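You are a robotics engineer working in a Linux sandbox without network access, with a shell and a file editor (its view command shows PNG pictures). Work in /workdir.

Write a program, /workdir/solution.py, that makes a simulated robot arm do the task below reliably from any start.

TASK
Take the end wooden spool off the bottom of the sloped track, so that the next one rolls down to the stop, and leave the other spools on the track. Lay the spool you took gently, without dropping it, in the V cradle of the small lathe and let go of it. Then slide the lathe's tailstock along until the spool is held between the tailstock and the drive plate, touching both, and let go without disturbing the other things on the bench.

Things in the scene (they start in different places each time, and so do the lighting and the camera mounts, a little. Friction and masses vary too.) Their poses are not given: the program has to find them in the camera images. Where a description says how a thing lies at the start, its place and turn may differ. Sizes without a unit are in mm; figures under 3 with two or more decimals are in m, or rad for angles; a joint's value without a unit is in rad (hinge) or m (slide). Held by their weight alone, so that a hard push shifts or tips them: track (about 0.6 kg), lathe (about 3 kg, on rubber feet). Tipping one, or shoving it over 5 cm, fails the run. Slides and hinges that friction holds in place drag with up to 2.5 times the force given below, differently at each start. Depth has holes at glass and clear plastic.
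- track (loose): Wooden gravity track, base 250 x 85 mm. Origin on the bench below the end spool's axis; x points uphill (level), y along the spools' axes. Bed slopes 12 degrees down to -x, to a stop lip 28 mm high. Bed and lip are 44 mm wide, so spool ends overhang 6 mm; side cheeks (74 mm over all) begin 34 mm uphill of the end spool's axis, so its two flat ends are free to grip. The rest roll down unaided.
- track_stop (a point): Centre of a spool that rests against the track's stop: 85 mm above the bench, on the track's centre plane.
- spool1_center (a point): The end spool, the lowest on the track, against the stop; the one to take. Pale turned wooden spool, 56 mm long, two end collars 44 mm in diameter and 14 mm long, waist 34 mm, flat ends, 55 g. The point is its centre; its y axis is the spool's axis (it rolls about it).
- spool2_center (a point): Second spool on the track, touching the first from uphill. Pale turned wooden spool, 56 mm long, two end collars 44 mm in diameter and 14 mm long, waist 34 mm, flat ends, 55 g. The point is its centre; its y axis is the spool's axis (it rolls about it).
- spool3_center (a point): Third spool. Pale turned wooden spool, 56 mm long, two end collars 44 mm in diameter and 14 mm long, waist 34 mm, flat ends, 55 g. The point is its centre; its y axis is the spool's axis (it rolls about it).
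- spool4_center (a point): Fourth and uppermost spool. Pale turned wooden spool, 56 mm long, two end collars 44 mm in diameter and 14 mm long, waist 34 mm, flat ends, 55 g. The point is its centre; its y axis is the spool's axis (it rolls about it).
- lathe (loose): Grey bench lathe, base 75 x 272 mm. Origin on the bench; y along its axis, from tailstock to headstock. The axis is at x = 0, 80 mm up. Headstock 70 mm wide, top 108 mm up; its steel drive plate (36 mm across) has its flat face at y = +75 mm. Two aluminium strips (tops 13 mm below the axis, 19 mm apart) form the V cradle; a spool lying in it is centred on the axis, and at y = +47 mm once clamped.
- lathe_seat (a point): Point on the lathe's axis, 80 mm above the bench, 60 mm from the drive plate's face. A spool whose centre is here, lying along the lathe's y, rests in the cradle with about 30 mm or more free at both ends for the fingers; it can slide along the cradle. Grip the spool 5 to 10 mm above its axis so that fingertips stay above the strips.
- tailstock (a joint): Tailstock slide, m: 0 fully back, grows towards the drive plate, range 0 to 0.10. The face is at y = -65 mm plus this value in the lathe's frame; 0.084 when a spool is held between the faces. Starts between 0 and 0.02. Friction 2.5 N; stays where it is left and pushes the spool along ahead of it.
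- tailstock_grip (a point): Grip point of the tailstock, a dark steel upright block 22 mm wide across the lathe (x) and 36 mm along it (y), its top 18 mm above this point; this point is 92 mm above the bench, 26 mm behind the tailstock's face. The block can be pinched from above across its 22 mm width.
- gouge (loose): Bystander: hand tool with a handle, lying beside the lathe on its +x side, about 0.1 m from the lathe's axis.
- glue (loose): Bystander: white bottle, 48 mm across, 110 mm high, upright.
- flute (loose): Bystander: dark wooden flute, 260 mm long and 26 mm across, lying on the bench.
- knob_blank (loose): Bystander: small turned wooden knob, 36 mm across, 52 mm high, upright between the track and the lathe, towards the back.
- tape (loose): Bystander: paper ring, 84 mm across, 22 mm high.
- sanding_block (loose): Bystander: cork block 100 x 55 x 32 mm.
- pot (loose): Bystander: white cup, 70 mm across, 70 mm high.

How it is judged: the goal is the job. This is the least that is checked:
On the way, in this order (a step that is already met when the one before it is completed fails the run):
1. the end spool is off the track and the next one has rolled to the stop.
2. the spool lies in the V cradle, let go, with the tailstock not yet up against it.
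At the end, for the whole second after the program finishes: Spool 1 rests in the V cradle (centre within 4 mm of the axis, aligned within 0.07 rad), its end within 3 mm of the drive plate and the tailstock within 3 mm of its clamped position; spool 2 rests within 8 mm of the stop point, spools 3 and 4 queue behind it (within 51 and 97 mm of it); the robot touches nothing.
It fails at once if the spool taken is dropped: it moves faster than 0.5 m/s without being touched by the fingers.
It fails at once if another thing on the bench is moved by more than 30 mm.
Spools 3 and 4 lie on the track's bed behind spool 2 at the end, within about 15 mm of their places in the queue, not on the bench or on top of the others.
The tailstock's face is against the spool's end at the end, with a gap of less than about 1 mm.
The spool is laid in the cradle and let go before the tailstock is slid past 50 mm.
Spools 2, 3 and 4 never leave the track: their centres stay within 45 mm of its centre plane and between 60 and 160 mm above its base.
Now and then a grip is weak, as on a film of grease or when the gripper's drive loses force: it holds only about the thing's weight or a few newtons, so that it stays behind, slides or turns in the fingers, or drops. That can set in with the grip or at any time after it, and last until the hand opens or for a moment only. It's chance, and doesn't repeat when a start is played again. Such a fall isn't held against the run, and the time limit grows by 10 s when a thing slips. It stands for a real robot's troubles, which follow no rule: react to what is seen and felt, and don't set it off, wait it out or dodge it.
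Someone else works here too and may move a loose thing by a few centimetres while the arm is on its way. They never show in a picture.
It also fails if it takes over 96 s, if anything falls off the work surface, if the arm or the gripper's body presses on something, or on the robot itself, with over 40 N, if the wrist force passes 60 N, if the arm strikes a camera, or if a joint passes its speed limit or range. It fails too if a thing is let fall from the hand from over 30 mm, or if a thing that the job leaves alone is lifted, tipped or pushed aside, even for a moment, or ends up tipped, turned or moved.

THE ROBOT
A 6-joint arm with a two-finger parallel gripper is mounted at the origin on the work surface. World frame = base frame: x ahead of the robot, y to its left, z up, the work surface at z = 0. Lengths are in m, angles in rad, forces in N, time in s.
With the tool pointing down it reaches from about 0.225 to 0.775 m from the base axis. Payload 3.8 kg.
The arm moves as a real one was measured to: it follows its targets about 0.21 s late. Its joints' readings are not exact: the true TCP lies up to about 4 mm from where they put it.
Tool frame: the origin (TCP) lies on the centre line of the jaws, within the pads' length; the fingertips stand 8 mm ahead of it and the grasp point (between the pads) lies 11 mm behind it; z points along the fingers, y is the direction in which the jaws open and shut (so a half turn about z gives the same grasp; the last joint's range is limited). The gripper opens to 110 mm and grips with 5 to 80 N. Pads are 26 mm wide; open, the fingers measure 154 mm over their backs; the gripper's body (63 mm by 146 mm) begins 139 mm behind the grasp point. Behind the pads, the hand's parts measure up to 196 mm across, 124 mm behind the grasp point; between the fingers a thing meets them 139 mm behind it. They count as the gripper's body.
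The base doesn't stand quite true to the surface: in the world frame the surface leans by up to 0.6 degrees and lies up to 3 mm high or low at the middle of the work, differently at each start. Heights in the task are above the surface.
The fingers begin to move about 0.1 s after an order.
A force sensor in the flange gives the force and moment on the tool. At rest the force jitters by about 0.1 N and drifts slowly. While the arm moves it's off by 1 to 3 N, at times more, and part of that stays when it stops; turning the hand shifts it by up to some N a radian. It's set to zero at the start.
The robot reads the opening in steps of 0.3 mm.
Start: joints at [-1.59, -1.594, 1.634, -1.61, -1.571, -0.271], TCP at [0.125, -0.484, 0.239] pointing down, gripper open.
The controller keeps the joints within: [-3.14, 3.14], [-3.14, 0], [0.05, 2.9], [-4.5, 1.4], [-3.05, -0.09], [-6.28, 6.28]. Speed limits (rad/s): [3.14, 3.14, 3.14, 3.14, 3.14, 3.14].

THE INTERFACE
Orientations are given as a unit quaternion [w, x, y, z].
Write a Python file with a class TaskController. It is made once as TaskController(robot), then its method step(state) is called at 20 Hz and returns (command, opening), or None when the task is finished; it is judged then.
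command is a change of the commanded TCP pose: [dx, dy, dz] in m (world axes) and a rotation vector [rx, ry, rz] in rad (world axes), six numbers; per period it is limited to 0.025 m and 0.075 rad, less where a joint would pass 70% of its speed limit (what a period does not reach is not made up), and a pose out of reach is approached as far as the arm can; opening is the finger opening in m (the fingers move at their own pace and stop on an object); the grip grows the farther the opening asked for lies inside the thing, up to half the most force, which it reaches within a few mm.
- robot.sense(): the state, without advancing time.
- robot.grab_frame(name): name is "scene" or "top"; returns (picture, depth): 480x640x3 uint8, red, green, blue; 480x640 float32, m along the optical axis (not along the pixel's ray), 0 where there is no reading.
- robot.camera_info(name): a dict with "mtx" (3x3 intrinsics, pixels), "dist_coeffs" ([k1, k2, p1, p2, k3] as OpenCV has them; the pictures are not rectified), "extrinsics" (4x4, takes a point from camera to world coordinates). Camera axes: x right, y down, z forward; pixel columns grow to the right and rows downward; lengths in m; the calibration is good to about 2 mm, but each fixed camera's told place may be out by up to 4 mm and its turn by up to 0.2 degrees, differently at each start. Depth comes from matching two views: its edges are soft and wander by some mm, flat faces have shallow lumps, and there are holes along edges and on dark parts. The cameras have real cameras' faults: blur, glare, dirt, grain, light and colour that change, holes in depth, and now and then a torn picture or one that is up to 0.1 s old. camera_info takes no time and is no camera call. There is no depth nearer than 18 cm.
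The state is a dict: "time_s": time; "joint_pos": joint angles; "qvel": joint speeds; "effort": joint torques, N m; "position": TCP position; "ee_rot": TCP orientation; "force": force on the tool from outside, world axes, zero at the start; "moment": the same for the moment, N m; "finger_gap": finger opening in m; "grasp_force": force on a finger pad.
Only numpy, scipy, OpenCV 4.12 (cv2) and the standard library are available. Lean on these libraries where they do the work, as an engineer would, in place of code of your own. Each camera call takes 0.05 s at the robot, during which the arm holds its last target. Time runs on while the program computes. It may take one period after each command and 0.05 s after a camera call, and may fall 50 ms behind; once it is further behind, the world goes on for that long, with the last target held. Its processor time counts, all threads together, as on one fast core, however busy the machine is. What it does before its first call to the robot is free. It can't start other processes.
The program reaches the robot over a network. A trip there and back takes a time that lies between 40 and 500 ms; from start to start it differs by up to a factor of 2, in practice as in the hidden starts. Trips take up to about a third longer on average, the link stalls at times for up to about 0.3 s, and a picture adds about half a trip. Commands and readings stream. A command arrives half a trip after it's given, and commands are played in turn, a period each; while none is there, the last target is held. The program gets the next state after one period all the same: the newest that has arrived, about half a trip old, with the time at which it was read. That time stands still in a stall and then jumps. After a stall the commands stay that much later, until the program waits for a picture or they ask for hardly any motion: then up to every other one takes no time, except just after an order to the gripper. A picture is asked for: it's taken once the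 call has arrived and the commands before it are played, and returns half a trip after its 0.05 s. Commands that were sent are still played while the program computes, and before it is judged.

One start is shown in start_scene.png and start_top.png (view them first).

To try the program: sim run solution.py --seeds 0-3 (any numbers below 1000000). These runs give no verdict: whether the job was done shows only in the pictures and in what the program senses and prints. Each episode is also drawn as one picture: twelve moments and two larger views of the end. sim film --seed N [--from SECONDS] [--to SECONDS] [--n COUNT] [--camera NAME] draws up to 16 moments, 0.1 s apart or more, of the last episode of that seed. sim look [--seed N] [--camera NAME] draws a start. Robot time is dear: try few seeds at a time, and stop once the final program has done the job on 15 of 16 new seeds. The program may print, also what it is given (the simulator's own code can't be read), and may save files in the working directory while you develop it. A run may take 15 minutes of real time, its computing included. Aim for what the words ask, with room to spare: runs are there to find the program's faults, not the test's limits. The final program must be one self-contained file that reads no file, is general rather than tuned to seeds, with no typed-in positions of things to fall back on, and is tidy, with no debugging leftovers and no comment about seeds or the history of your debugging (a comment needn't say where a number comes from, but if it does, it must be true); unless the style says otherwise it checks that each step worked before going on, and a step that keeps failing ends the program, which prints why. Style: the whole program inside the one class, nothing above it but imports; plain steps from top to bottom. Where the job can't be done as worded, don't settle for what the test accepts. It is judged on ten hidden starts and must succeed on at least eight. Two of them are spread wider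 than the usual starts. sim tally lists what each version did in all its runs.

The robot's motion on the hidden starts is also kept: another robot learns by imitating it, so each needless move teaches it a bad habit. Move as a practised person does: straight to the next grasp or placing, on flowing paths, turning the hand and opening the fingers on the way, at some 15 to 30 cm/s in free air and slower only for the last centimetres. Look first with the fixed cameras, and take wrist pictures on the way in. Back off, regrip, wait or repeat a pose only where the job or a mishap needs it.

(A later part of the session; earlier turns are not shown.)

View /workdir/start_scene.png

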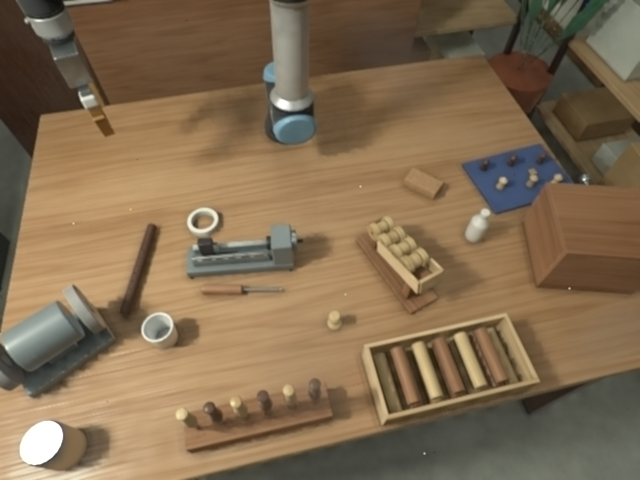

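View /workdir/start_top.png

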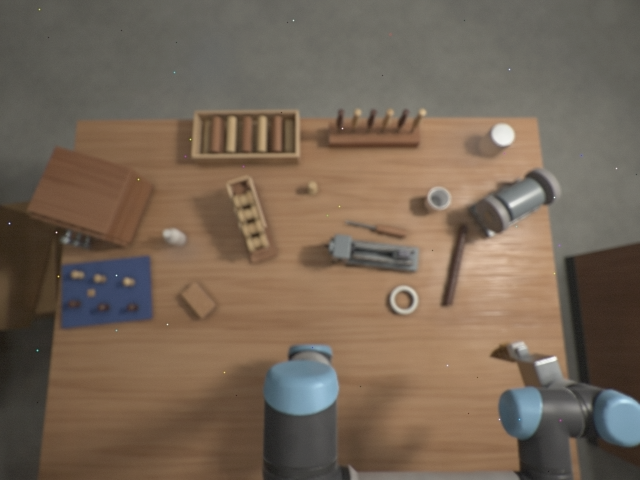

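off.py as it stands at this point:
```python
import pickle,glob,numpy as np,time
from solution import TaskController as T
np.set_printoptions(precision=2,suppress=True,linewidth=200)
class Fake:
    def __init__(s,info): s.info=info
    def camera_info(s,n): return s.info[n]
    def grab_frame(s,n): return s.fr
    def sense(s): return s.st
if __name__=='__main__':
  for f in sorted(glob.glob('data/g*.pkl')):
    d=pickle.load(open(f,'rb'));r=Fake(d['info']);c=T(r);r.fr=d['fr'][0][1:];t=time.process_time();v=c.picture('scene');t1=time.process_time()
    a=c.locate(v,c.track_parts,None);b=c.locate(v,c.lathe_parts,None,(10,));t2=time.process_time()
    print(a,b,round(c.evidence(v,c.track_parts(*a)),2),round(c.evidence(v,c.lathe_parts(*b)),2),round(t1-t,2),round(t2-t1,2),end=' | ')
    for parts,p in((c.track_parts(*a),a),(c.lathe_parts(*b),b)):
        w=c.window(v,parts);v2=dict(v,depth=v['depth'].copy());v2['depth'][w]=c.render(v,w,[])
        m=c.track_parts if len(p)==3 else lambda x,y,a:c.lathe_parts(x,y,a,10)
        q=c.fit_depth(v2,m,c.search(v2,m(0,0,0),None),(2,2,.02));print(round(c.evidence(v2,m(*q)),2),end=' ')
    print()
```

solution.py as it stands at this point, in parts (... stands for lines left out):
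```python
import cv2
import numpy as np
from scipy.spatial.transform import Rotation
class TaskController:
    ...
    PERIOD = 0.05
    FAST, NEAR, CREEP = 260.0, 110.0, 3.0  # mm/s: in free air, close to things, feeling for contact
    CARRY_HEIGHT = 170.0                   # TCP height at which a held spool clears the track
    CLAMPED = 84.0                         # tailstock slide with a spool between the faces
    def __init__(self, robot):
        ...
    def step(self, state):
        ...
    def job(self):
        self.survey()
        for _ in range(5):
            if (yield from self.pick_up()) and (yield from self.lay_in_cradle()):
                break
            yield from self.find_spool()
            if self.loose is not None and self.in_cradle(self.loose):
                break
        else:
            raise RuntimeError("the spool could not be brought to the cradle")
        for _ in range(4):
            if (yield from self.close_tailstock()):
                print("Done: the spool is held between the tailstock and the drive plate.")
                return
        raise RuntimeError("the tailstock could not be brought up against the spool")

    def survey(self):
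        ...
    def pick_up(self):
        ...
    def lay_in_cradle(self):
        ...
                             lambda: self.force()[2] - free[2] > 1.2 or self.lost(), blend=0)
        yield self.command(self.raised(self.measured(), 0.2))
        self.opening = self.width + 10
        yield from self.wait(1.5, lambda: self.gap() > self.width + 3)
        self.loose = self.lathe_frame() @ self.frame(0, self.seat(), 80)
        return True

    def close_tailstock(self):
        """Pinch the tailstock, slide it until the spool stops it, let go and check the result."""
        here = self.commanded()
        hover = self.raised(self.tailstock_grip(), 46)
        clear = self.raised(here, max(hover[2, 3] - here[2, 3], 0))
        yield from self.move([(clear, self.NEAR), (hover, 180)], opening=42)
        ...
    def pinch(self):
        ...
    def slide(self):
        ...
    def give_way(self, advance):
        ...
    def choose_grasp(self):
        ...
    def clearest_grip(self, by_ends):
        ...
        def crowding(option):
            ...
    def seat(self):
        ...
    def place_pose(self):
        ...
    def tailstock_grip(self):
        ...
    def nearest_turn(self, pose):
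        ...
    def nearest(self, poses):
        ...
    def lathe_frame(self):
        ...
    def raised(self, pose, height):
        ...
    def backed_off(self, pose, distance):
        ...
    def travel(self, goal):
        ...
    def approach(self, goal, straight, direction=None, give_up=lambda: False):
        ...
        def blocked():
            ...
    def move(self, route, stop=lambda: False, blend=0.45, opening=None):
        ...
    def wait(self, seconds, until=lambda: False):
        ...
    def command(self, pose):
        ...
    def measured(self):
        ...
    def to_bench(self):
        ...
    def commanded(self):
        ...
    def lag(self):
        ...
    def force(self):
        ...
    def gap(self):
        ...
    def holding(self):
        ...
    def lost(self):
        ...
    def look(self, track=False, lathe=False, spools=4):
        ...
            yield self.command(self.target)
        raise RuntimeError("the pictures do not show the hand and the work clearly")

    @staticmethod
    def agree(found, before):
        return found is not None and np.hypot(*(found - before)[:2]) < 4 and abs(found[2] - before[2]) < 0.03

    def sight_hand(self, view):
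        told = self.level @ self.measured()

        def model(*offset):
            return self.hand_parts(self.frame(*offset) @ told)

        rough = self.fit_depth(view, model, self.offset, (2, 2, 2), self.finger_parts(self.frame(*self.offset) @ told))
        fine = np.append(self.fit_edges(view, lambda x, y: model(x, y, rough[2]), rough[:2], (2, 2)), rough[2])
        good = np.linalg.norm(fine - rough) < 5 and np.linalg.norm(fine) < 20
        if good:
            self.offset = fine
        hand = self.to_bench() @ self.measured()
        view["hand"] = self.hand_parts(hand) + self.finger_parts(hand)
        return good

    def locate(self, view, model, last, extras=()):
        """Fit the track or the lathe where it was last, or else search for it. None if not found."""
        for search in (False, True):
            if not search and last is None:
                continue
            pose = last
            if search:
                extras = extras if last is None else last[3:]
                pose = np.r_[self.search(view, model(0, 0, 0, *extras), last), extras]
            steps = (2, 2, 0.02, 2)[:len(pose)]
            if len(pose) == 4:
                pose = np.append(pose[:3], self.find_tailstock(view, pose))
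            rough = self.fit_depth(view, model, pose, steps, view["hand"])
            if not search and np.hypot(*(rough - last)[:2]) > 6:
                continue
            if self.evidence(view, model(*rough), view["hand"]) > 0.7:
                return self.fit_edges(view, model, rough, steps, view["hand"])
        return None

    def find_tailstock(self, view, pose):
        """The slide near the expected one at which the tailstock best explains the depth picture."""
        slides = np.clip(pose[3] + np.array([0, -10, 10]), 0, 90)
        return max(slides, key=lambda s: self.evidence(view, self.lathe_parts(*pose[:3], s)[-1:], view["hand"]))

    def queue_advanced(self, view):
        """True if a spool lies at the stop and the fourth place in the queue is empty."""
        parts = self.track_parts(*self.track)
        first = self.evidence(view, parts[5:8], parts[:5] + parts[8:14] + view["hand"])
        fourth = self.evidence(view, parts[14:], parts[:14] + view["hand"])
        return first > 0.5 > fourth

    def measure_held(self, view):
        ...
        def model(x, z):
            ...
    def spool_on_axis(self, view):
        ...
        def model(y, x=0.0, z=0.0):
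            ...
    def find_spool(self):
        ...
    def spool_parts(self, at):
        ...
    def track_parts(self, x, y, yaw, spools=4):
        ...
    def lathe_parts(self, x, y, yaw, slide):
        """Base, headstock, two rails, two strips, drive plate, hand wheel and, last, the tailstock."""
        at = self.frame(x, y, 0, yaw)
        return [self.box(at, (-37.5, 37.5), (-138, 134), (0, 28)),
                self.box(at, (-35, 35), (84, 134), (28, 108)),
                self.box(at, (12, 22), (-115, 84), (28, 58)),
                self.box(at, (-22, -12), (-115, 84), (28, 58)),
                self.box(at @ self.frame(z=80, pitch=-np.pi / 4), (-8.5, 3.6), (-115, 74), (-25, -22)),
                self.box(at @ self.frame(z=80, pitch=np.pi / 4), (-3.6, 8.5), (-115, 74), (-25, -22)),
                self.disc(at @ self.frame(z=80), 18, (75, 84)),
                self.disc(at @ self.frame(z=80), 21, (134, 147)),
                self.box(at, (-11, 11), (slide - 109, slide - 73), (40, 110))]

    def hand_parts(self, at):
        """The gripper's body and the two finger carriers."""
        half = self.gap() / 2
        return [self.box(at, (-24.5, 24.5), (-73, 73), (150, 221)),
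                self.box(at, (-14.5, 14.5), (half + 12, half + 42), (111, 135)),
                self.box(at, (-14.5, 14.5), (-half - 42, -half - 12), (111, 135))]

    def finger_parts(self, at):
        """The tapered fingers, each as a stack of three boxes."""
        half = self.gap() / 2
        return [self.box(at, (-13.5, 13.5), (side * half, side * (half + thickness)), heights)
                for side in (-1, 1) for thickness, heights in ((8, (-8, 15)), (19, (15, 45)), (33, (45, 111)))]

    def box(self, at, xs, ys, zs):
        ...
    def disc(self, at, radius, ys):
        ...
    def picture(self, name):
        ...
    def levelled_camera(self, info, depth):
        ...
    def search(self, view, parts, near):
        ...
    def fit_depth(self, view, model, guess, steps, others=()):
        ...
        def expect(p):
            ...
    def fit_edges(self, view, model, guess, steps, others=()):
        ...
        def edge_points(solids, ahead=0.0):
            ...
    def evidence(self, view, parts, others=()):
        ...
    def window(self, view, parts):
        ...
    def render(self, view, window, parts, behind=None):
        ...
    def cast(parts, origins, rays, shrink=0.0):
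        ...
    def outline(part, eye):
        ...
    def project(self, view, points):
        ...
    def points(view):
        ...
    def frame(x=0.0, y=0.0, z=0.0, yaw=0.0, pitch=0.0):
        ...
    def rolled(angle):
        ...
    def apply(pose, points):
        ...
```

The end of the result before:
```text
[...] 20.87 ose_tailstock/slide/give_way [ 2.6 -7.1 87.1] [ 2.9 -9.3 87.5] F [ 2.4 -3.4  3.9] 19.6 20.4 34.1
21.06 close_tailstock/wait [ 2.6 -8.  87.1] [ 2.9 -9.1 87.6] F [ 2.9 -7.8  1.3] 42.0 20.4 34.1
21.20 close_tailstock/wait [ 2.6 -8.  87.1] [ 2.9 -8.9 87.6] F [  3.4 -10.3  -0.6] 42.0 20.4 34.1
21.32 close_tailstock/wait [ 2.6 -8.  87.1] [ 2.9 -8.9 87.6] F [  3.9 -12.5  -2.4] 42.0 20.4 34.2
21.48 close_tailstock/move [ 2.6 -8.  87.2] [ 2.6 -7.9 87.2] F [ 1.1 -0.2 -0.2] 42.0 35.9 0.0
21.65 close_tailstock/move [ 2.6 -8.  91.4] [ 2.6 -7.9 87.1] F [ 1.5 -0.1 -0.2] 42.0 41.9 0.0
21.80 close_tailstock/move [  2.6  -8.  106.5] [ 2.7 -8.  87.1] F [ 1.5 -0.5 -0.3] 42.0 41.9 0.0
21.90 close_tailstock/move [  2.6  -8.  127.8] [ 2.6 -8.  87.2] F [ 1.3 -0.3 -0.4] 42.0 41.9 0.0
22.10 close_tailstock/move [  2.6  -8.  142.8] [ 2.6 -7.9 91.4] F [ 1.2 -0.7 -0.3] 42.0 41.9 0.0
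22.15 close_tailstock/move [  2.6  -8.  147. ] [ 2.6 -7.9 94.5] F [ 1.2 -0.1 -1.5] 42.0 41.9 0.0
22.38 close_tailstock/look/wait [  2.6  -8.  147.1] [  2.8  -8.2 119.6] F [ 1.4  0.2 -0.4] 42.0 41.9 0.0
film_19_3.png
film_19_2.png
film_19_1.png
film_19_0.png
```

```bash
cd /workdir; cat > cal.py <<'E'
import pickle,glob,sys,numpy as np,cv2
from solution import TaskController as T
from off import Fake
np.set_printoptions(precision=1,suppress=True,linewidth=220,sign=' ')
rows=[]
for f in sorted(glob.glob('data/r*.pkl')):
  try:
    d=pickle.load(open(f,'rb'));r=Fake(d['info']);c=T(r);log=d['log']
    def view(p):
        r.fr=p[1:3];c.state=p[3];return c.picture('scene')
    S=[p for p in d['pics'] if p[0]=='scene'];v=view(S[0]);c.level=c.cameras['scene']['level']
    def at(key,last=True):
        p=[p for p in S if key in p[4]]
        if key=='close_tail':
            tp=[l['time_s'] for l in log if 'pinch' in l['tag']][0];p=[q for q in p if q[3]['time_s']<tp]
        p=p[-1];l=[l for l in log if l['time_s']>=p[3]['time_s']][2]
        v=view(p);c.offset=(l['B']@np.linalg.inv(c.level))[:3,3];c.sight_hand(v);c.lathe=c.locate(v,c.lathe_parts,l['lathe']);return v
    v=at('lay_in');B=np.linalg.inv(c.lathe_frame())@c.to_bench();o1=c.offset;L1=c.lathe
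    ls=[l for l in log if 'lay_in' in l['tag'] and (B@np.r_[l['position']*1000,1])[2]<100];f0=ls[0]['force']
    k=[l for l in ls if l['force'][2]-f0[2]>1.5];touch=T.apply(B,k[0]['position']*1000) if k else np.zeros(3)*np.nan
    Fm=B[:3,:3]@(max(ls,key=lambda l:l['force'][2])['force']-f0)
    v=at('close_tail');B2=np.linalg.inv(c.lathe_frame())@c.to_bench()
    ls=[l for l in log if 'pinch' in l['tag']];f0=ls[0]['force']
    k=[l for l in ls if abs((B2[:3,:3]@(l['force']-f0))[0])>2 or l['finger_gap']<.022][0];fx=(B2[:3,:3]@(k['force']-f0))[0]
    def px(B):return T.apply(B,k['position']*1000)[0]+np.sign(fx)*max(k['finger_gap']*500-11,0)+fx/25
    oth=v['hand']+c.lathe_parts(*c.lathe);m=lambda x,y,z:c.spool_parts(c.lathe_frame()@c.frame(x,y,80+z))
    a=c.fit_depth(v,m,(0,12,0),(2,2,2),oth);b=c.fit_edges(v,lambda x,y:m(x,y,0),(0,a[1]),(2,2),oth)
    e=[l for l in log if 'slide' in l['tag']][-1];g=T.apply(B2,ls[-1]['position']*1000)[1]
    end=T.apply(B2,e['position']*1000)[1]-g+c.lathe[3]
    rows.append(np.r_[o1,c.offset-o1,touch[2],px(B),px(B2),a[[0,2]],b[0],end])
    print(f[6:12],'off',o1,'d',c.offset-o1,'dL',(c.lathe-L1)*[1,1,57,1],'touch',touch,'F',Fm,'pinch %.1f %.1f'%(px(B),px(B2)),'spool',a,b,'end %.1f'%end)
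  except Exception as ex: print(f,repr(ex))
print(np.nanmean(rows,0),'\n',np.nanstd(rows,0))
E
python3 cal.py
```

```text
302899 off [ 4.2  4.2  5. ] d [-0.9  1.8 -1.1] dL [ 0.  -1.3 -0.3  0.7] touch [  0.7  13.6  81.5] F [ 6.   2.   7.7] pinch 5.3 4.1 spool [  0.6  16.2   0.1] [-1.  13.9] end 83.4
305845 off [ 2.3 -5.8  2. ] d [-0.9  0.6  1.8] dL [ 1.1 -0.5 -0.1 -0.1] touch [ nan  nan  nan] F [-0.5 -0.   0.9] pinch 5.2 3.2 spool [-0.4 15.7  0.8] [-2.2 15.2] end 80.8
307085 off [ 0.3 -2.2  1.6] d [ 2.8  0.1  3.2] dL [ 0.2 -0.9  0.1  0.9] touch [-0.1 10.7 82.8] F [-17.3  -5.4  28.2] pinch 2.0 4.2 spool [-1.6 12.2 -0.2] [-0.9 12.1] end 82.8
311704 off [-3.7 -0.4  4.8] d [ 3.3  1.6  2.5] dL [ 0.5  0.1 -0.1 -0.1] touch [  0.2   9.5  78.4] F [ 0.2 -3.1  3.5] pinch 3.9 7.0 spool [  0.9  10.2   2.4] [  0.2  10.4] end 81.9
[ 0.7 -1.   3.4  1.1  1.   1.6 80.9  4.1  4.7 -0.1  0.8 -1.  82.2] 
 [ 2.9  3.6  1.5  2.   0.7  1.7  1.9  1.3  1.4  1.   1.   0.9  1. ]
```

```bash
cd /workdir; cat > v.py <<'E'
import pickle,glob,sys,numpy as np,cv2
from solution import TaskController as T
from off import Fake
np.set_printoptions(precision=1,suppress=True,linewidth=220,sign=' ')
def ov(c,v,im,parts,ctr,S=7,size=(90,130),col=(0,0,255)):
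    eye=v['pose'][:3,3];P=np.vstack([c.apply(p[1],c.outline(p,eye)[0]) for p in parts]);P=P[c.cast(parts,eye,P-eye,.3)>.9999];px=c.project(v,P)[0]
    o=np.clip((c.project(v,ctr[None])[0][0]-np.array(size)/2).astype(int),0,None)
    im=cv2.resize(im[o[1]:o[1]+size[1],o[0]:o[0]+size[0],::-1],None,fx=S,fy=S,interpolation=cv2.INTER_CUBIC)
    for a in (px-o+.5)*S-.5: cv2.circle(im,tuple(a.round().astype(int)),1,col,-1)
    return im
if __name__=='__main__':
  rows=[]
  for f in sorted(glob.glob('data/e*.pkl')):
    d=pickle.load(open(f,'rb'));r=Fake(d['info']);c=T(r);ims=[]
    for n,im,dp,st,tag,pos in d['pics']:
        if n!='scene':continue
        r.fr=im,dp;c.state=st;v=c.picture(n);c.level=c.cameras[n]['level']
        if tag=='':c.lathe=c.locate(v,c.lathe_parts,None,(10,));continue
        g=c.sight_hand(v);c.sight_hand(v)
        if tag in('hold','pinch','down2','hold2'):
            L=c.locate(v,c.lathe_parts,c.lathe);H=c.to_bench()@c.measured();print(f,tag,g,c.offset,(np.linalg.inv(c.lathe_frame())@H)[:3,3],L-c.lathe)
            if tag in('hold','pinch'):ims.append(ov(c,v,im,v['hand']+c.lathe_parts(*c.lathe),H[:3,3]+(0,0,90)))
    rows.append(np.vstack(ims))
  cv2.imwrite('o.png',np.hstack(rows))
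E
python3 v.py
```

View /workdir/o.png

```text
data/e302899.pkl hold True [ 2.7  4.4  5.1] [  5.3  14.7  91.3] [ 0.8  0.1 -0.   0.3]
data/e302899.pkl down2 True [ 3.9  5.9  5. ] [  4.8 -71.5 101.5] [ 0.5 -0.4 -0.   0.1]
data/e302899.pkl pinch True [ 4.   6.   5.1] [  5.8 -71.4 101.7] [ 0.7 -0.5 -0.  -0.7]
data/e302899.pkl hold2 True [ 4.3  5.   5.6] [  6.   -2.2 102. ] [ 0.7  1.2 -0.  19.9]
data/e305845.pkl hold False [ 2.2 -5.4  1.2] [  1.   10.3  84.8] [ 1.1  0.   0.  -1.4]
data/e305845.pkl down2 False [ 3.  -5.6  4. ] [  2.2 -79.6  98.8] [ 0.7 -0.2 -0.   4.2]
data/e305845.pkl pinch False [ 3.  -5.6  4. ] [  5.7 -79.6  98.9] [ 0.7 -0.4 -0.   5. ]
data/e305845.pkl hold2 False [ 3.  -5.6  4. ] [ 5.  -9.9 98.8] [  0.5   0.6  -0.  -10.2]
data/e311704.pkl hold True [-2.8 -0.2  5.9] [  3.3   3.8  86.5] [ 0.7  0.3 -0.  -0.3]
data/e311704.pkl down2 True [-1.3  0.9  7.3] [  4.4 -91.   98.7] [ 0.7  0.6 -0.  -1.4]
data/e311704.pkl pinch False [-1.3  0.9  7.3] [  6.3 -90.9  98.8] [ 0.3  0.7 -0.  -1.9]
Traceback (most recent call last):
  File "/workdir/v.py", line 21, in <module>
    L=c.locate(v,c.lathe_parts,c.lathe);H=c.to_bench()@c.measured();print(f,tag,g,c.offset,(np.linalg.inv(c.lathe_frame())@H)[:3,3],L-c.lathe)
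                                                                                                                                    ~^~~~~~~~
TypeError: unsupported operand type(s) for -: 'NoneType' and 'float'
```

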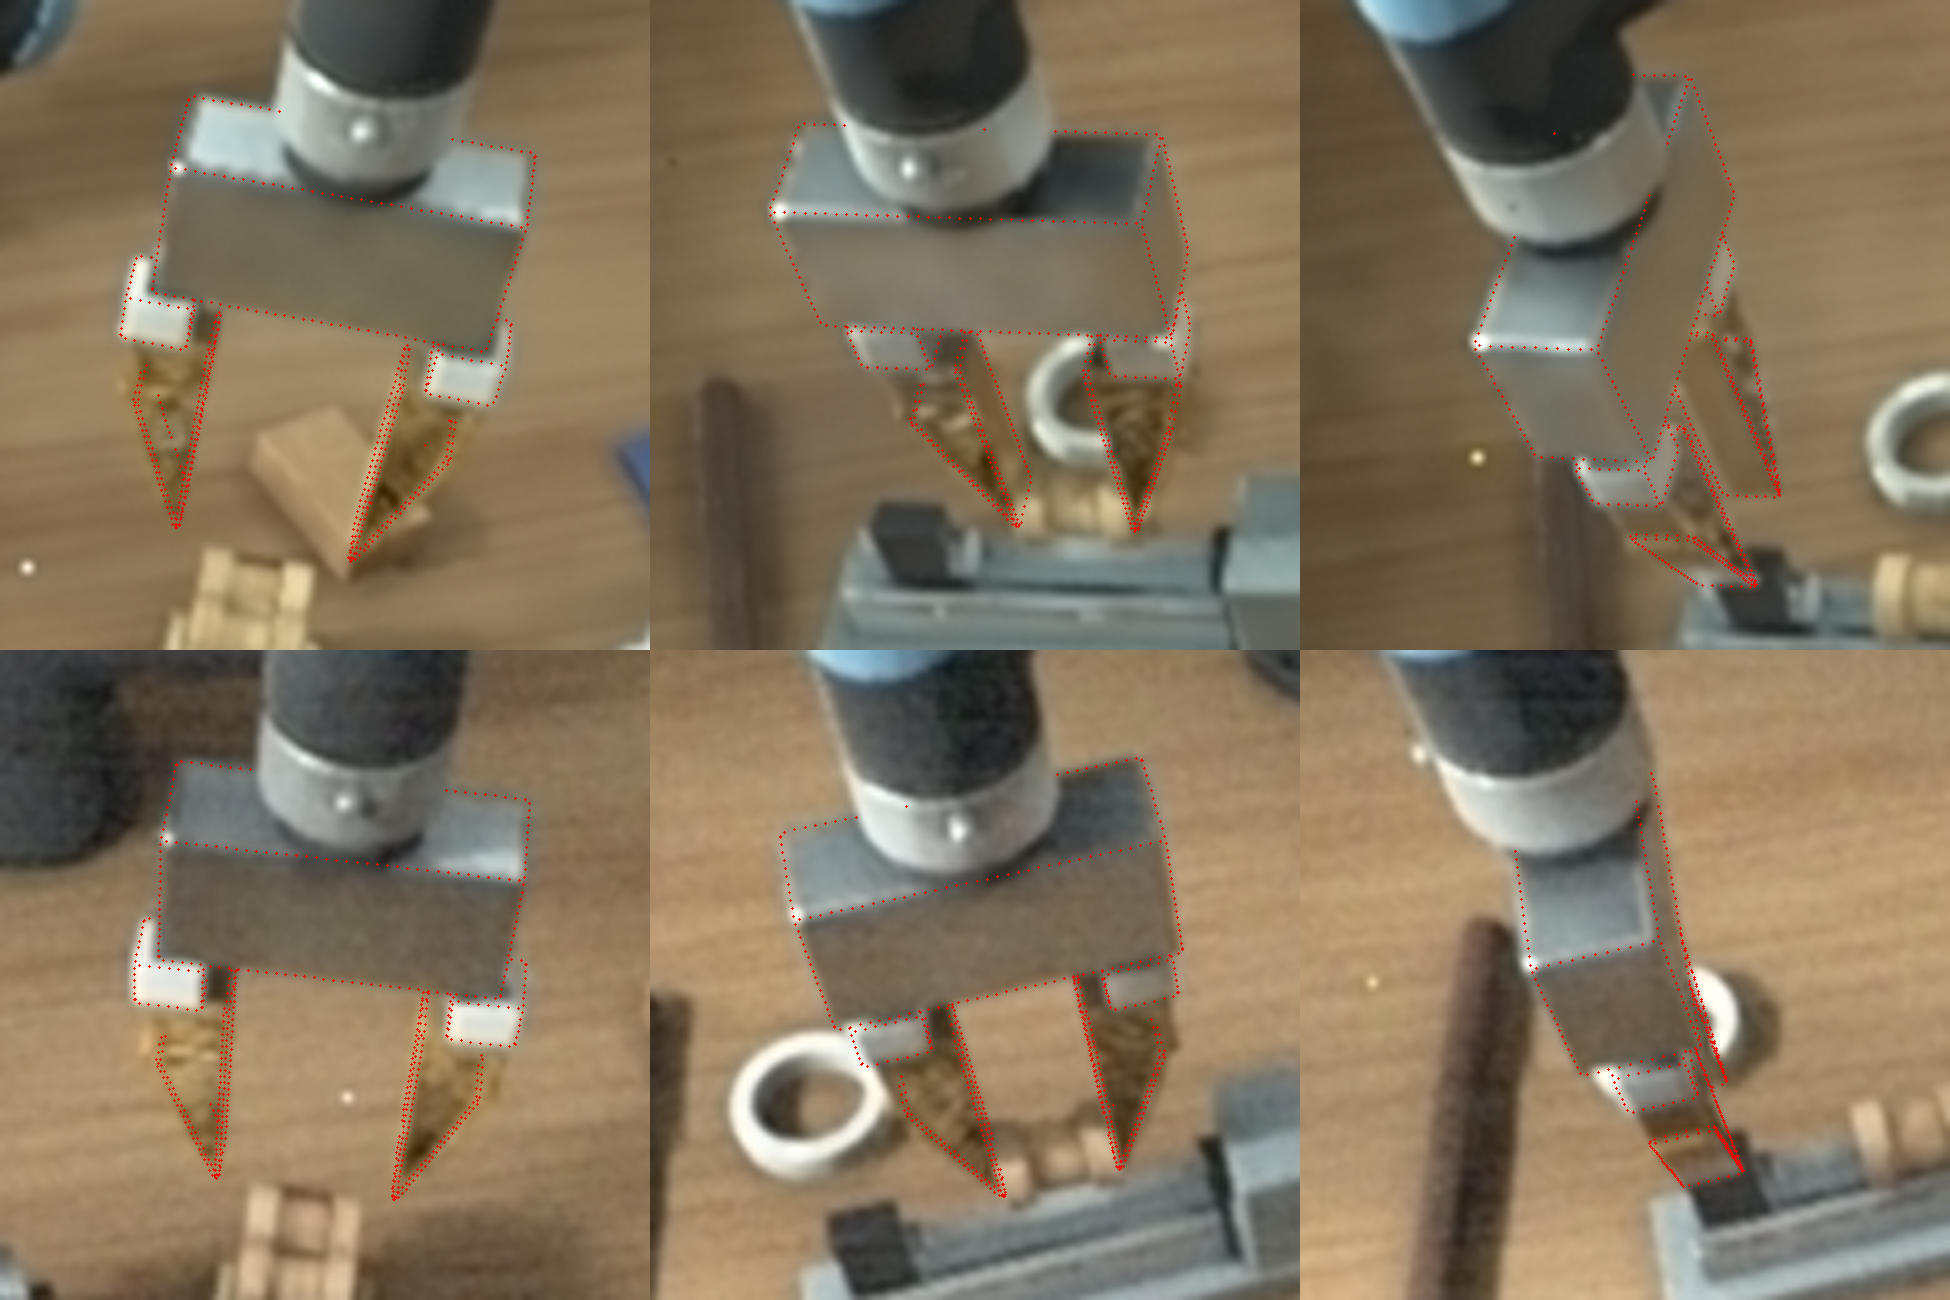

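```bash
cd /workdir; cp v.py ovl.py; cat > v.py <<'E'
from ovl import *
def sight(c,v,off):
    told=c.level@c.measured();eye=v['pose'][:3,3]
    def model(*o):return c.hand_parts(c.frame(*o)@told)
    H=c.frame(*off)@told
    oth=c.finger_parts(H)+[c.disc(H@c.rolled(np.pi/2),40,(221,330))]
    p=c.fit_depth(v,model,off,(2,2,2),oth);out=[p.copy()]
    for _ in range(2):
        p[:2]=c.fit_edges(v,lambda x,y:model(x,y,p[2]),p[:2],(2,2),oth)
        w=c.window(v,model(*p));body=c.render(v,w,model(*p)[:1]);al=c.render(v,w,oth+model(*p)[1:])
        m=cv2.erode((body<al).astype('u1'),np.ones((9,9)))>0;m&=v['depth'][w]>0
        e=np.median((v['depth'][w]-cv2.GaussianBlur(body,(0,0),1.4))[m]);p+=e*v['rays'][w][m].mean(0);out.append(p.copy())
    return out,m.sum()
rows=[]
for f in sorted(glob.glob('data/e*.pkl')):
    d=pickle.load(open(f,'rb'));r=Fake(d['info']);c=T(r);ims=[]
    for n,im,dp,st,tag,pos in d['pics']:
        if n!='scene':continue
        r.fr=im,dp;c.state=st;v=c.picture(n);c.level=c.cameras[n]['level']
        if tag=='':c.lathe=c.locate(v,c.lathe_parts,None,(10,));continue
        o,n=sight(c,v,c.offset);c.offset=o[-1]
        H=c.to_bench()@c.measured();print(f,'%6s'%tag,*o,n,(np.linalg.inv(c.lathe_frame())@H)[:3,3])
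        if tag in('hold','pinch'):ims.append(ov(c,v,im,c.hand_parts(H)+c.finger_parts(H)+c.lathe_parts(*c.lathe),H[:3,3]+(0,0,90)))
    rows.append(np.vstack(ims))
cv2.imwrite('o.png',np.hstack(rows))
E
python3 v.py
```

View /workdir/o.png

```text
data/e302899.pkl  hover [ 0.   0.5  0.6] [-0.3 -0.2  1.9] [-0.3 -0.1  2.1] 1113 [-157.3  467.7  154. ]
data/e302899.pkl   down [ 0.1 -0.3  2.6] [-0.1  0.2  3.3] [-0.1  0.1  3.4] 904 [-158.   468.1   93.2]
data/e302899.pkl  carry [-0.4  2.8  1.2] [-0.1  3.7  1.4] [-0.2  3.8  1.6] 1185 [   1.4   13.9  134. ]
data/e302899.pkl   hold [ 0.8  4.1 -0.9] [ 0.9  4.1  1.9] [ 0.7  4.   2.3] 996 [  3.4  13.9  88.5]
data/e302899.pkl     up [-1.2  4.  -1.8] [-1.2  3.7 -1.9] [-1.2  3.7 -1.9] 843 [  0.3 -74.8 135.6]
data/e302899.pkl  down2 [-1.   3.9 -1.1] [-0.5  4.1 -1. ] [-0.5  4.1 -0.9] 697 [  1.  -74.2  95.6]
data/e302899.pkl  pinch [ 0.   3.8 -0.9] [-0.7  4.  -1.2] [-0.8  4.1 -1.2] 694 [  1.6 -74.4  95.3]
data/e302899.pkl  hold2 [ 0.4  2.8 -1.1] [ 0.1  3.6 -0.2] [-0.1  3.7 -0.2] 645 [ 2.  -4.5 96.2]
data/e302899.pkl   rel2 [ 0.3  2.8 -1.5] [-0.2  3.3 -0.8] [-0.3  3.3 -0.8] 770 [  2.1  -3.  145.6]
data/e305845.pkl  hover [-1.  -2.9 -1.1] [-1.1 -3.  -1. ] [-1.1 -3.  -1. ] 1261 [  21.2 -339.4  149.6]
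data/e305845.pkl   down [-1.1 -3.1 -2.5] [-1.7 -2.9 -1.3] [-1.7 -2.9 -1.2] 964 [  19.6 -339.6   87.4]
data/e305845.pkl  carry [-1.4 -2.9 -2.2] [-0.7 -3.6 -2.2] [-0.7 -3.6 -2.2] 1157 [ -2.   11.8 128.6]
data/e305845.pkl   hold [-3.1 -2.5 -2.3] [-3.  -2.1 -4.4] [-2.9 -2.2 -4.6] 922 [-4.2 13.2 79. ]
data/e305845.pkl     up [-1.5 -3.5 -3.1] [-0.8 -3.3 -1.6] [-0.9 -3.2 -1.6] 717 [ -1.7 -77.4 134.1]
data/e305845.pkl  down2 [-2.7 -1.9 -1. ] [-1.9 -2.7 -2.5] [-1.8 -2.7 -2.6] 590 [ -2.7 -76.9  92.2]
data/e305845.pkl  pinch [-3.  -2.5 -1.4] [-1.8 -2.4 -2.9] [-1.7 -2.4 -3.1] 602 [  0.8 -76.7  91.8]
data/e305845.pkl  hold2 [-0.8 -2.9 -1.4] [-0.3 -3.8 -1.4] [-0.3 -3.8 -1.4] 658 [ 1.6 -8.3 93.4]
data/e305845.pkl   rel2 [-0.7 -3.2 -3.1] [-1.4 -2.8 -2.6] [-1.5 -2.8 -2.6] 765 [ -0.2  -5.  142.2]
data/e311704.pkl  hover [-5.5 -0.5  1.2] [-5.7 -1.2  2.7] [-5.7 -1.2  2.7] 991 [   6.1  293.   149.9]
data/e311704.pkl   down [-6.5 -2.4  2.7] [-6.2 -0.6  2.8] [-6.2 -0.6  2.9] 865 [   4.9  294.    88. ]
data/e311704.pkl  carry [-4.8 -1.6  0.7] [-5.3 -0.5  1.7] [-5.3 -0.5  1.7] 1104 [   0.2    4.3  129. ]
data/e311704.pkl   hold [-4.7 -1.1  2.4] [-4.4 -0.3  3.4] [-4.4 -0.3  3.5] 889 [  1.8   3.8  84. ]
data/e311704.pkl     up [-4.  -1.4 -0.2] [-5.1 -0.7  1.1] [-5.2 -0.7  1.2] 576 [  0.2 -92.  133.6]
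data/e311704.pkl  down2 [-4.5 -0.3  0.3] [-5.5 -0.3  1. ] [-5.6 -0.3  1. ] 492 [ -0.  -91.7  92.4]
data/e311704.pkl  pinch [-5.4 -0.4  0.8] [-5.5 -0.4  0.8] [-5.5 -0.4  0.8] 495 [  1.9 -91.7  92.2]
data/e311704.pkl  hold2 [-7.3 -1.4  1.1] [-6.8 -0.9 -0.5] [-6.7 -0.9 -0.7] 387 [  0.4   1.2  90.5]
data/e311704.pkl   rel2 [-4.2 -1.3  0.2] [-4.9 -0.9  1.4] [-5.  -0.9  1.5] 468 [   2.3    2.3  142.8]
```

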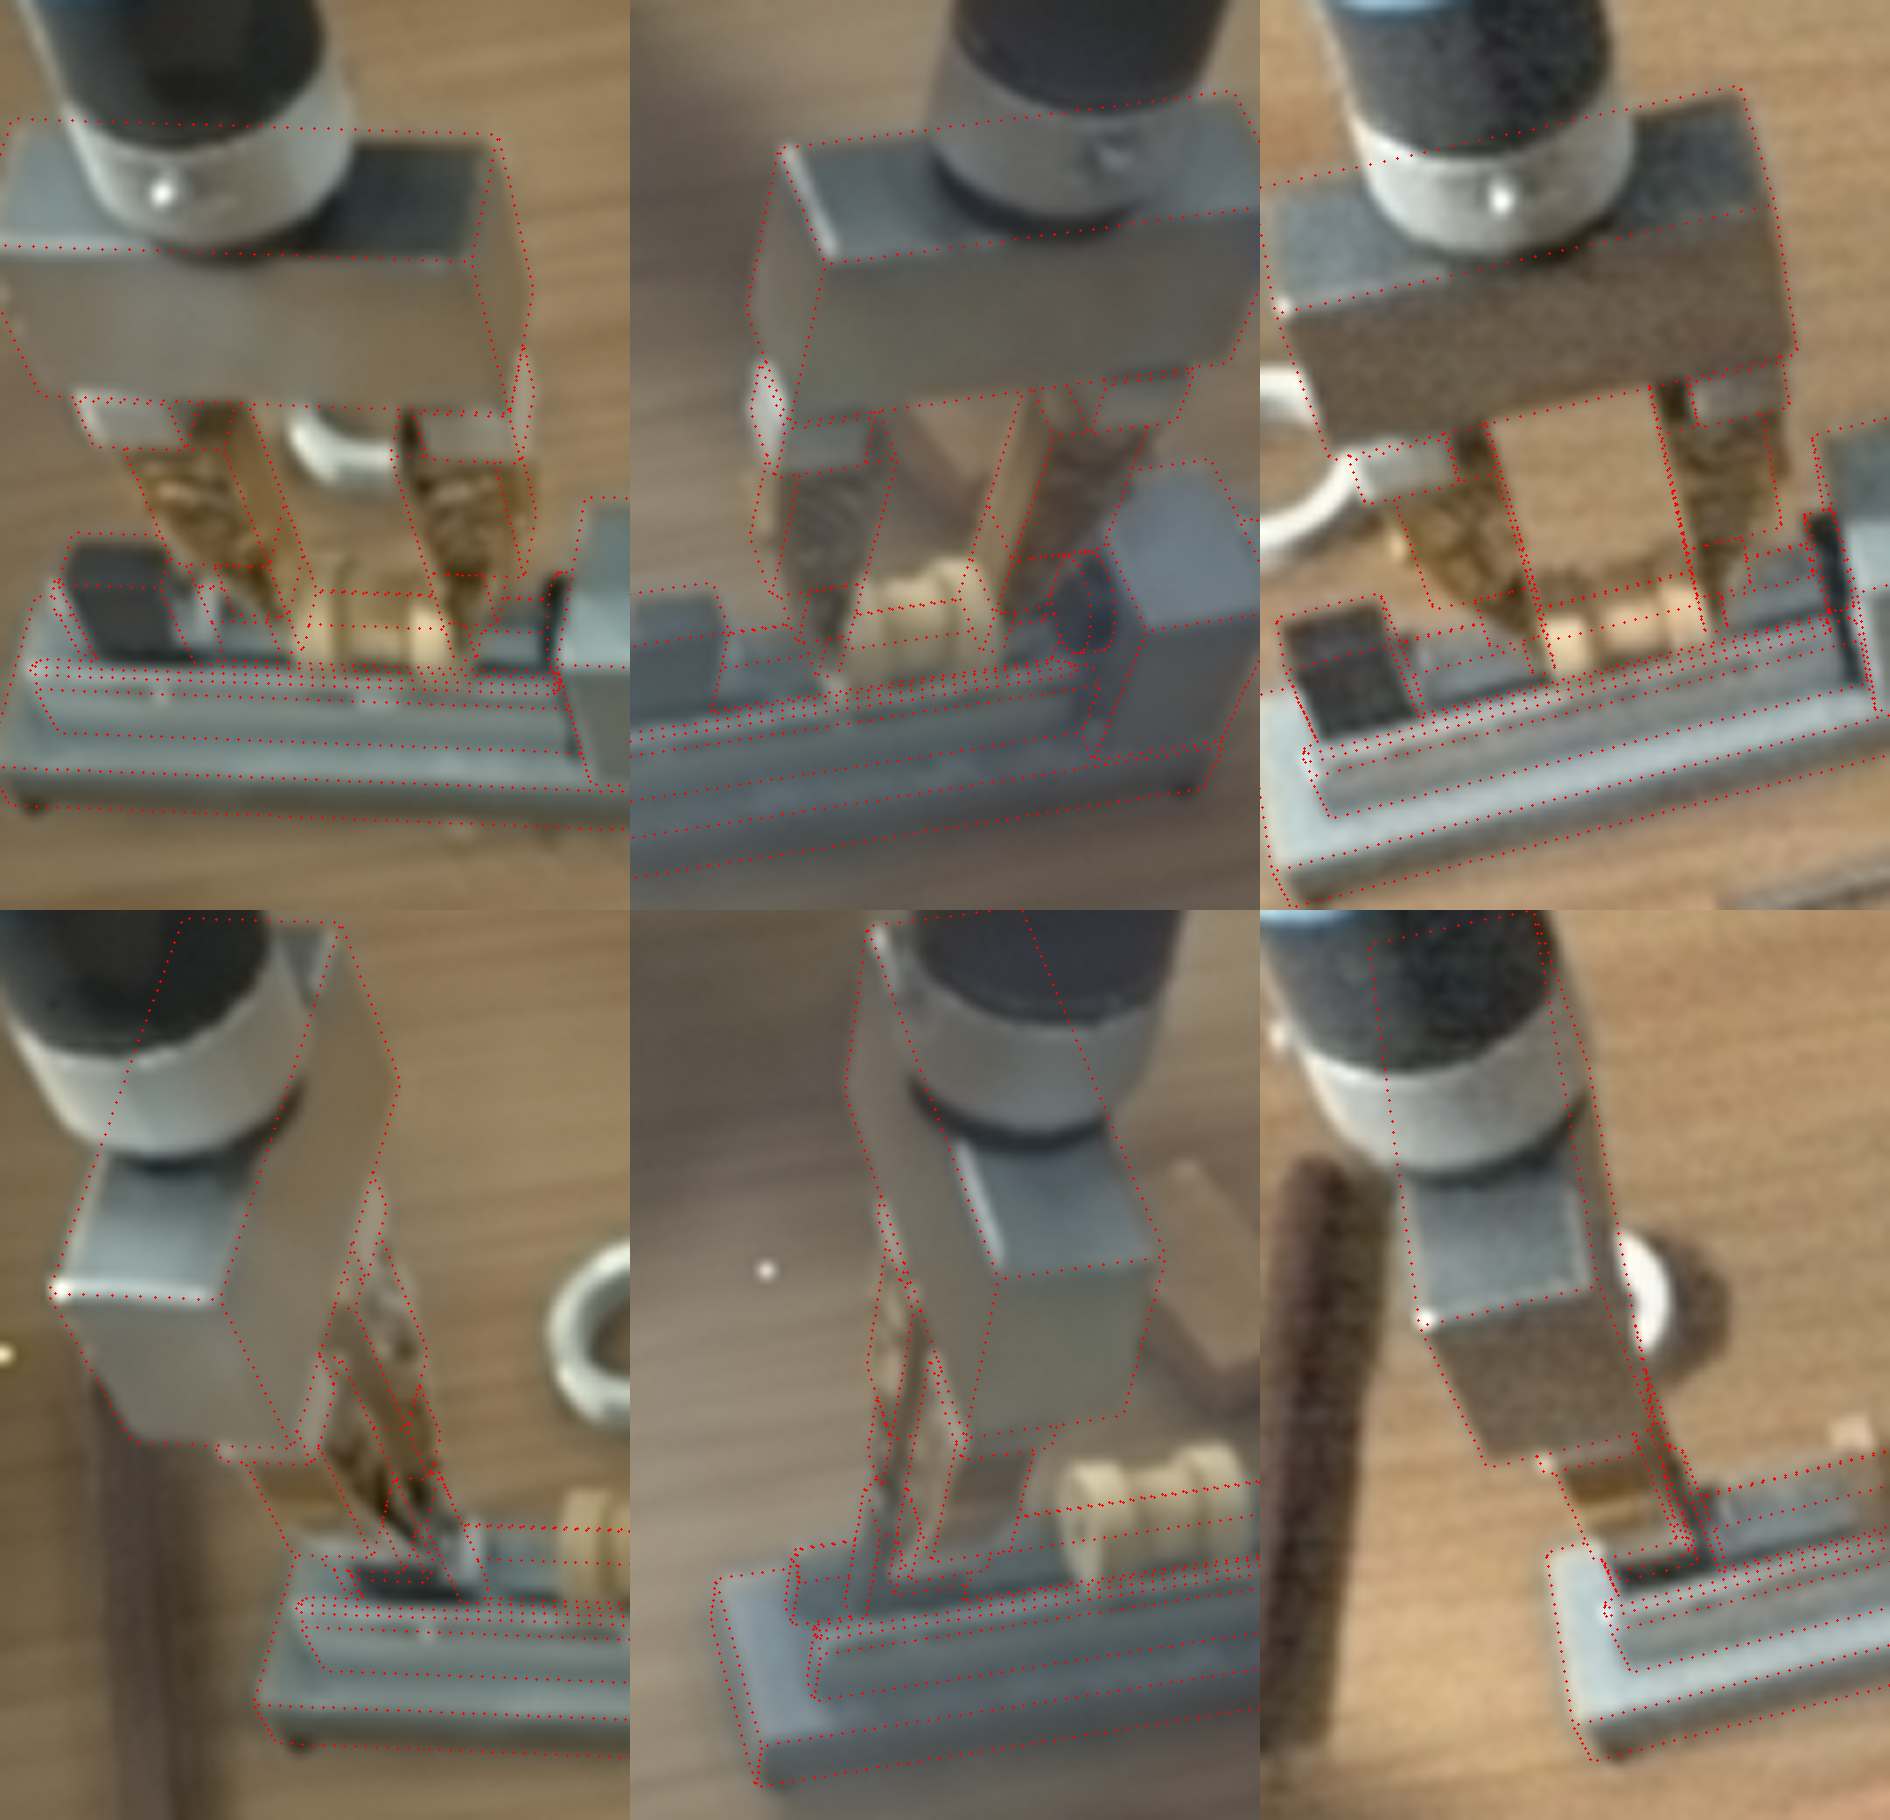

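```bash
cd /workdir; python3 - <<'E'
s=open('solution.py').read()
def sub(a,b,new):
    global s
    i=s.index(a);j=s.index(b,i);s=s[:i]+new+s[j:]
sub("    def sight_hand","    def find_tailstock",'''    def sight_hand(self, view):
        """Update self.offset. Edges give the hand's place in the picture, its body's faces its range."""
        told = self.level @ self.measured()

        def model(*offset):
            return self.hand_parts(self.frame(*offset) @ told)

        others = self.fingers_and_wrist(self.frame(*self.offset) @ told)
        x, y, z = rough = self.fit_depth(view, model, self.offset, (2, 2, 2), others)
        fine = np.append(self.fit_edges(view, lambda *xy: model(*xy, z), (x, y), (2, 2), others), z)
        body, *carriers = model(*fine)
        window = self.window(view, [body])
        expected, seen = self.render(view, window, [body]), view["depth"][window]
        faces = expected < self.render(view, window, others + carriers)
        faces = (cv2.erode(faces.astype(np.uint8), np.ones((9, 9))) > 0) & (seen > 0)
        good = np.count_nonzero(faces) > 30
        if good:
            further = np.median((seen - cv2.GaussianBlur(expected, (0, 0), 1.4))[faces])
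            fine += further * view["rays"][window][faces].mean(0)
            good = np.linalg.norm(fine - rough) < 7 and np.linalg.norm(fine) < 20
        if good:
            self.offset = fine
        hand = self.to_bench() @ self.measured()
        view["hand"] = self.hand_parts(hand) + self.fingers_and_wrist(hand)
        return good

    def locate(self, view, model, last, extras=()):
        """Fit the track or the lathe where it was last; search if that fits badly. None if not found."""
        extras = extras if last is None else last[3:]
        steps = (2, 2, 0.02) + (2,) * len(extras)

        def fitted(guess):
            pose = self.fit_depth(view, model, guess, steps, view["hand"])
            return self.evidence(view, model(*pose), view["hand"]), pose

        score, pose = (0.0, None) if last is None else fitted(last)
        if score < 0.83 or np.hypot(*(pose - last)[:2]) > 5:
            searched = fitted(np.r_[self.search(view, model(0, 0, 0, *extras), last), extras])
            score, pose = max((score, pose), searched, key=lambda result: result[0])
        return self.fit_edges(view, model, pose, steps, view["hand"]) if score > 0.65 else None

''')
sub("    def find_tailstock","    def queue_adv","")
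sub("    def finger_parts","    def box",'''    def fingers_and_wrist(self, at):
        """The tapered fingers, each as a stack of three boxes, and the wrist. They only hide things."""
        half = self.gap() / 2
        fingers = [self.box(at, (-13.5, 13.5), (side * half, side * (half + thickness)), heights)
                   for side in (-1, 1) for thickness, heights in ((8, (-8, 15)), (19, (15, 45)), (33, (45, 111)))]
        return fingers + [self.disc(at @ self.rolled(np.pi / 2), 40, (221, 330))]

''')
sub("        return [self.box(at, (-37.5","    def hand_parts",'''        return [self.box(at, (-37.5, 37.5), (-136, 136), (3, 30)),
                self.box(at, (-35, 35), (86, 136), (30, 108)),
                self.box(at, (12, 22), (-113, 86), (30, 58)),
                self.box(at, (-22, -12), (-113, 86), (30, 58)),
                self.box(at @ self.frame(z=80, pitch=-np.pi / 4), (-8.5, 3.6), (-113, 76), (-25, -22)),
                self.box(at @ self.frame(z=80, pitch=np.pi / 4), (-3.6, 8.5), (-113, 76), (-25, -22)),
                self.disc(at @ self.frame(z=80), 18, (75, 86)),
                self.disc(at @ self.frame(z=80), 21, (136, 149)),
                self.box(at, (-11, 11), (slide - 109, slide - 73), (40, 110))]

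''')
open('solution.py','w').write(s)
E
python3 cal.py
```

```text
302899 off [ 1.   3.8  0.9] d [-1.8  0.3 -2.5] dL [ 0.2 -1.2 -0.2  0.7] touch [-3.  14.4 77.4] F [ 6.   2.   7.7] pinch 1.6 -0.3 spool [-0.2 17.8 -0.2] [-1.6 15.7] end 85.5
305845 off [-1.2 -3.5 -2.6] d [-1.1  0.9  0.1] dL [ 1.6 -0.5 -0.3 -0.3] touch [ nan  nan  nan] F [-0.5 -0.   0.9] pinch 1.4 -1.1 spool [-1.  18.   0.4] [-2.7 17.2] end 82.4
307085 off [-1.7 -0.8 -1.8] d [ 0.5  0.4  0.2] dL [ 0.2 -0.8  0.2  0.7] touch [-3.3 13.8 79.3] F [-17.3  -5.4  28.2] pinch -1.1 -1.4 spool [-3.2 14.4 -1.3] [-1.7 14. ] end 84.5
311704 off [-5.9 -0.6  1.4] d [ 1.4  0.5  0.2] dL [ 0.7  0.  -0.1 -0. ] touch [-2.8 11.3 75. ] F [ 0.2 -3.1  3.5] pinch 0.8 1.7 spool [-0.4 12.   1.6] [-0.4 12.3] end 83.8
[-2.  -0.3 -0.5 -0.3  0.5 -0.5 77.3  0.7 -0.3 -1.2  0.1 -1.6 84.1] 
 [ 2.5  2.6  1.7  1.3  0.2  1.1  1.8  1.1  1.2  1.2  1.   0.8  1.1]
```

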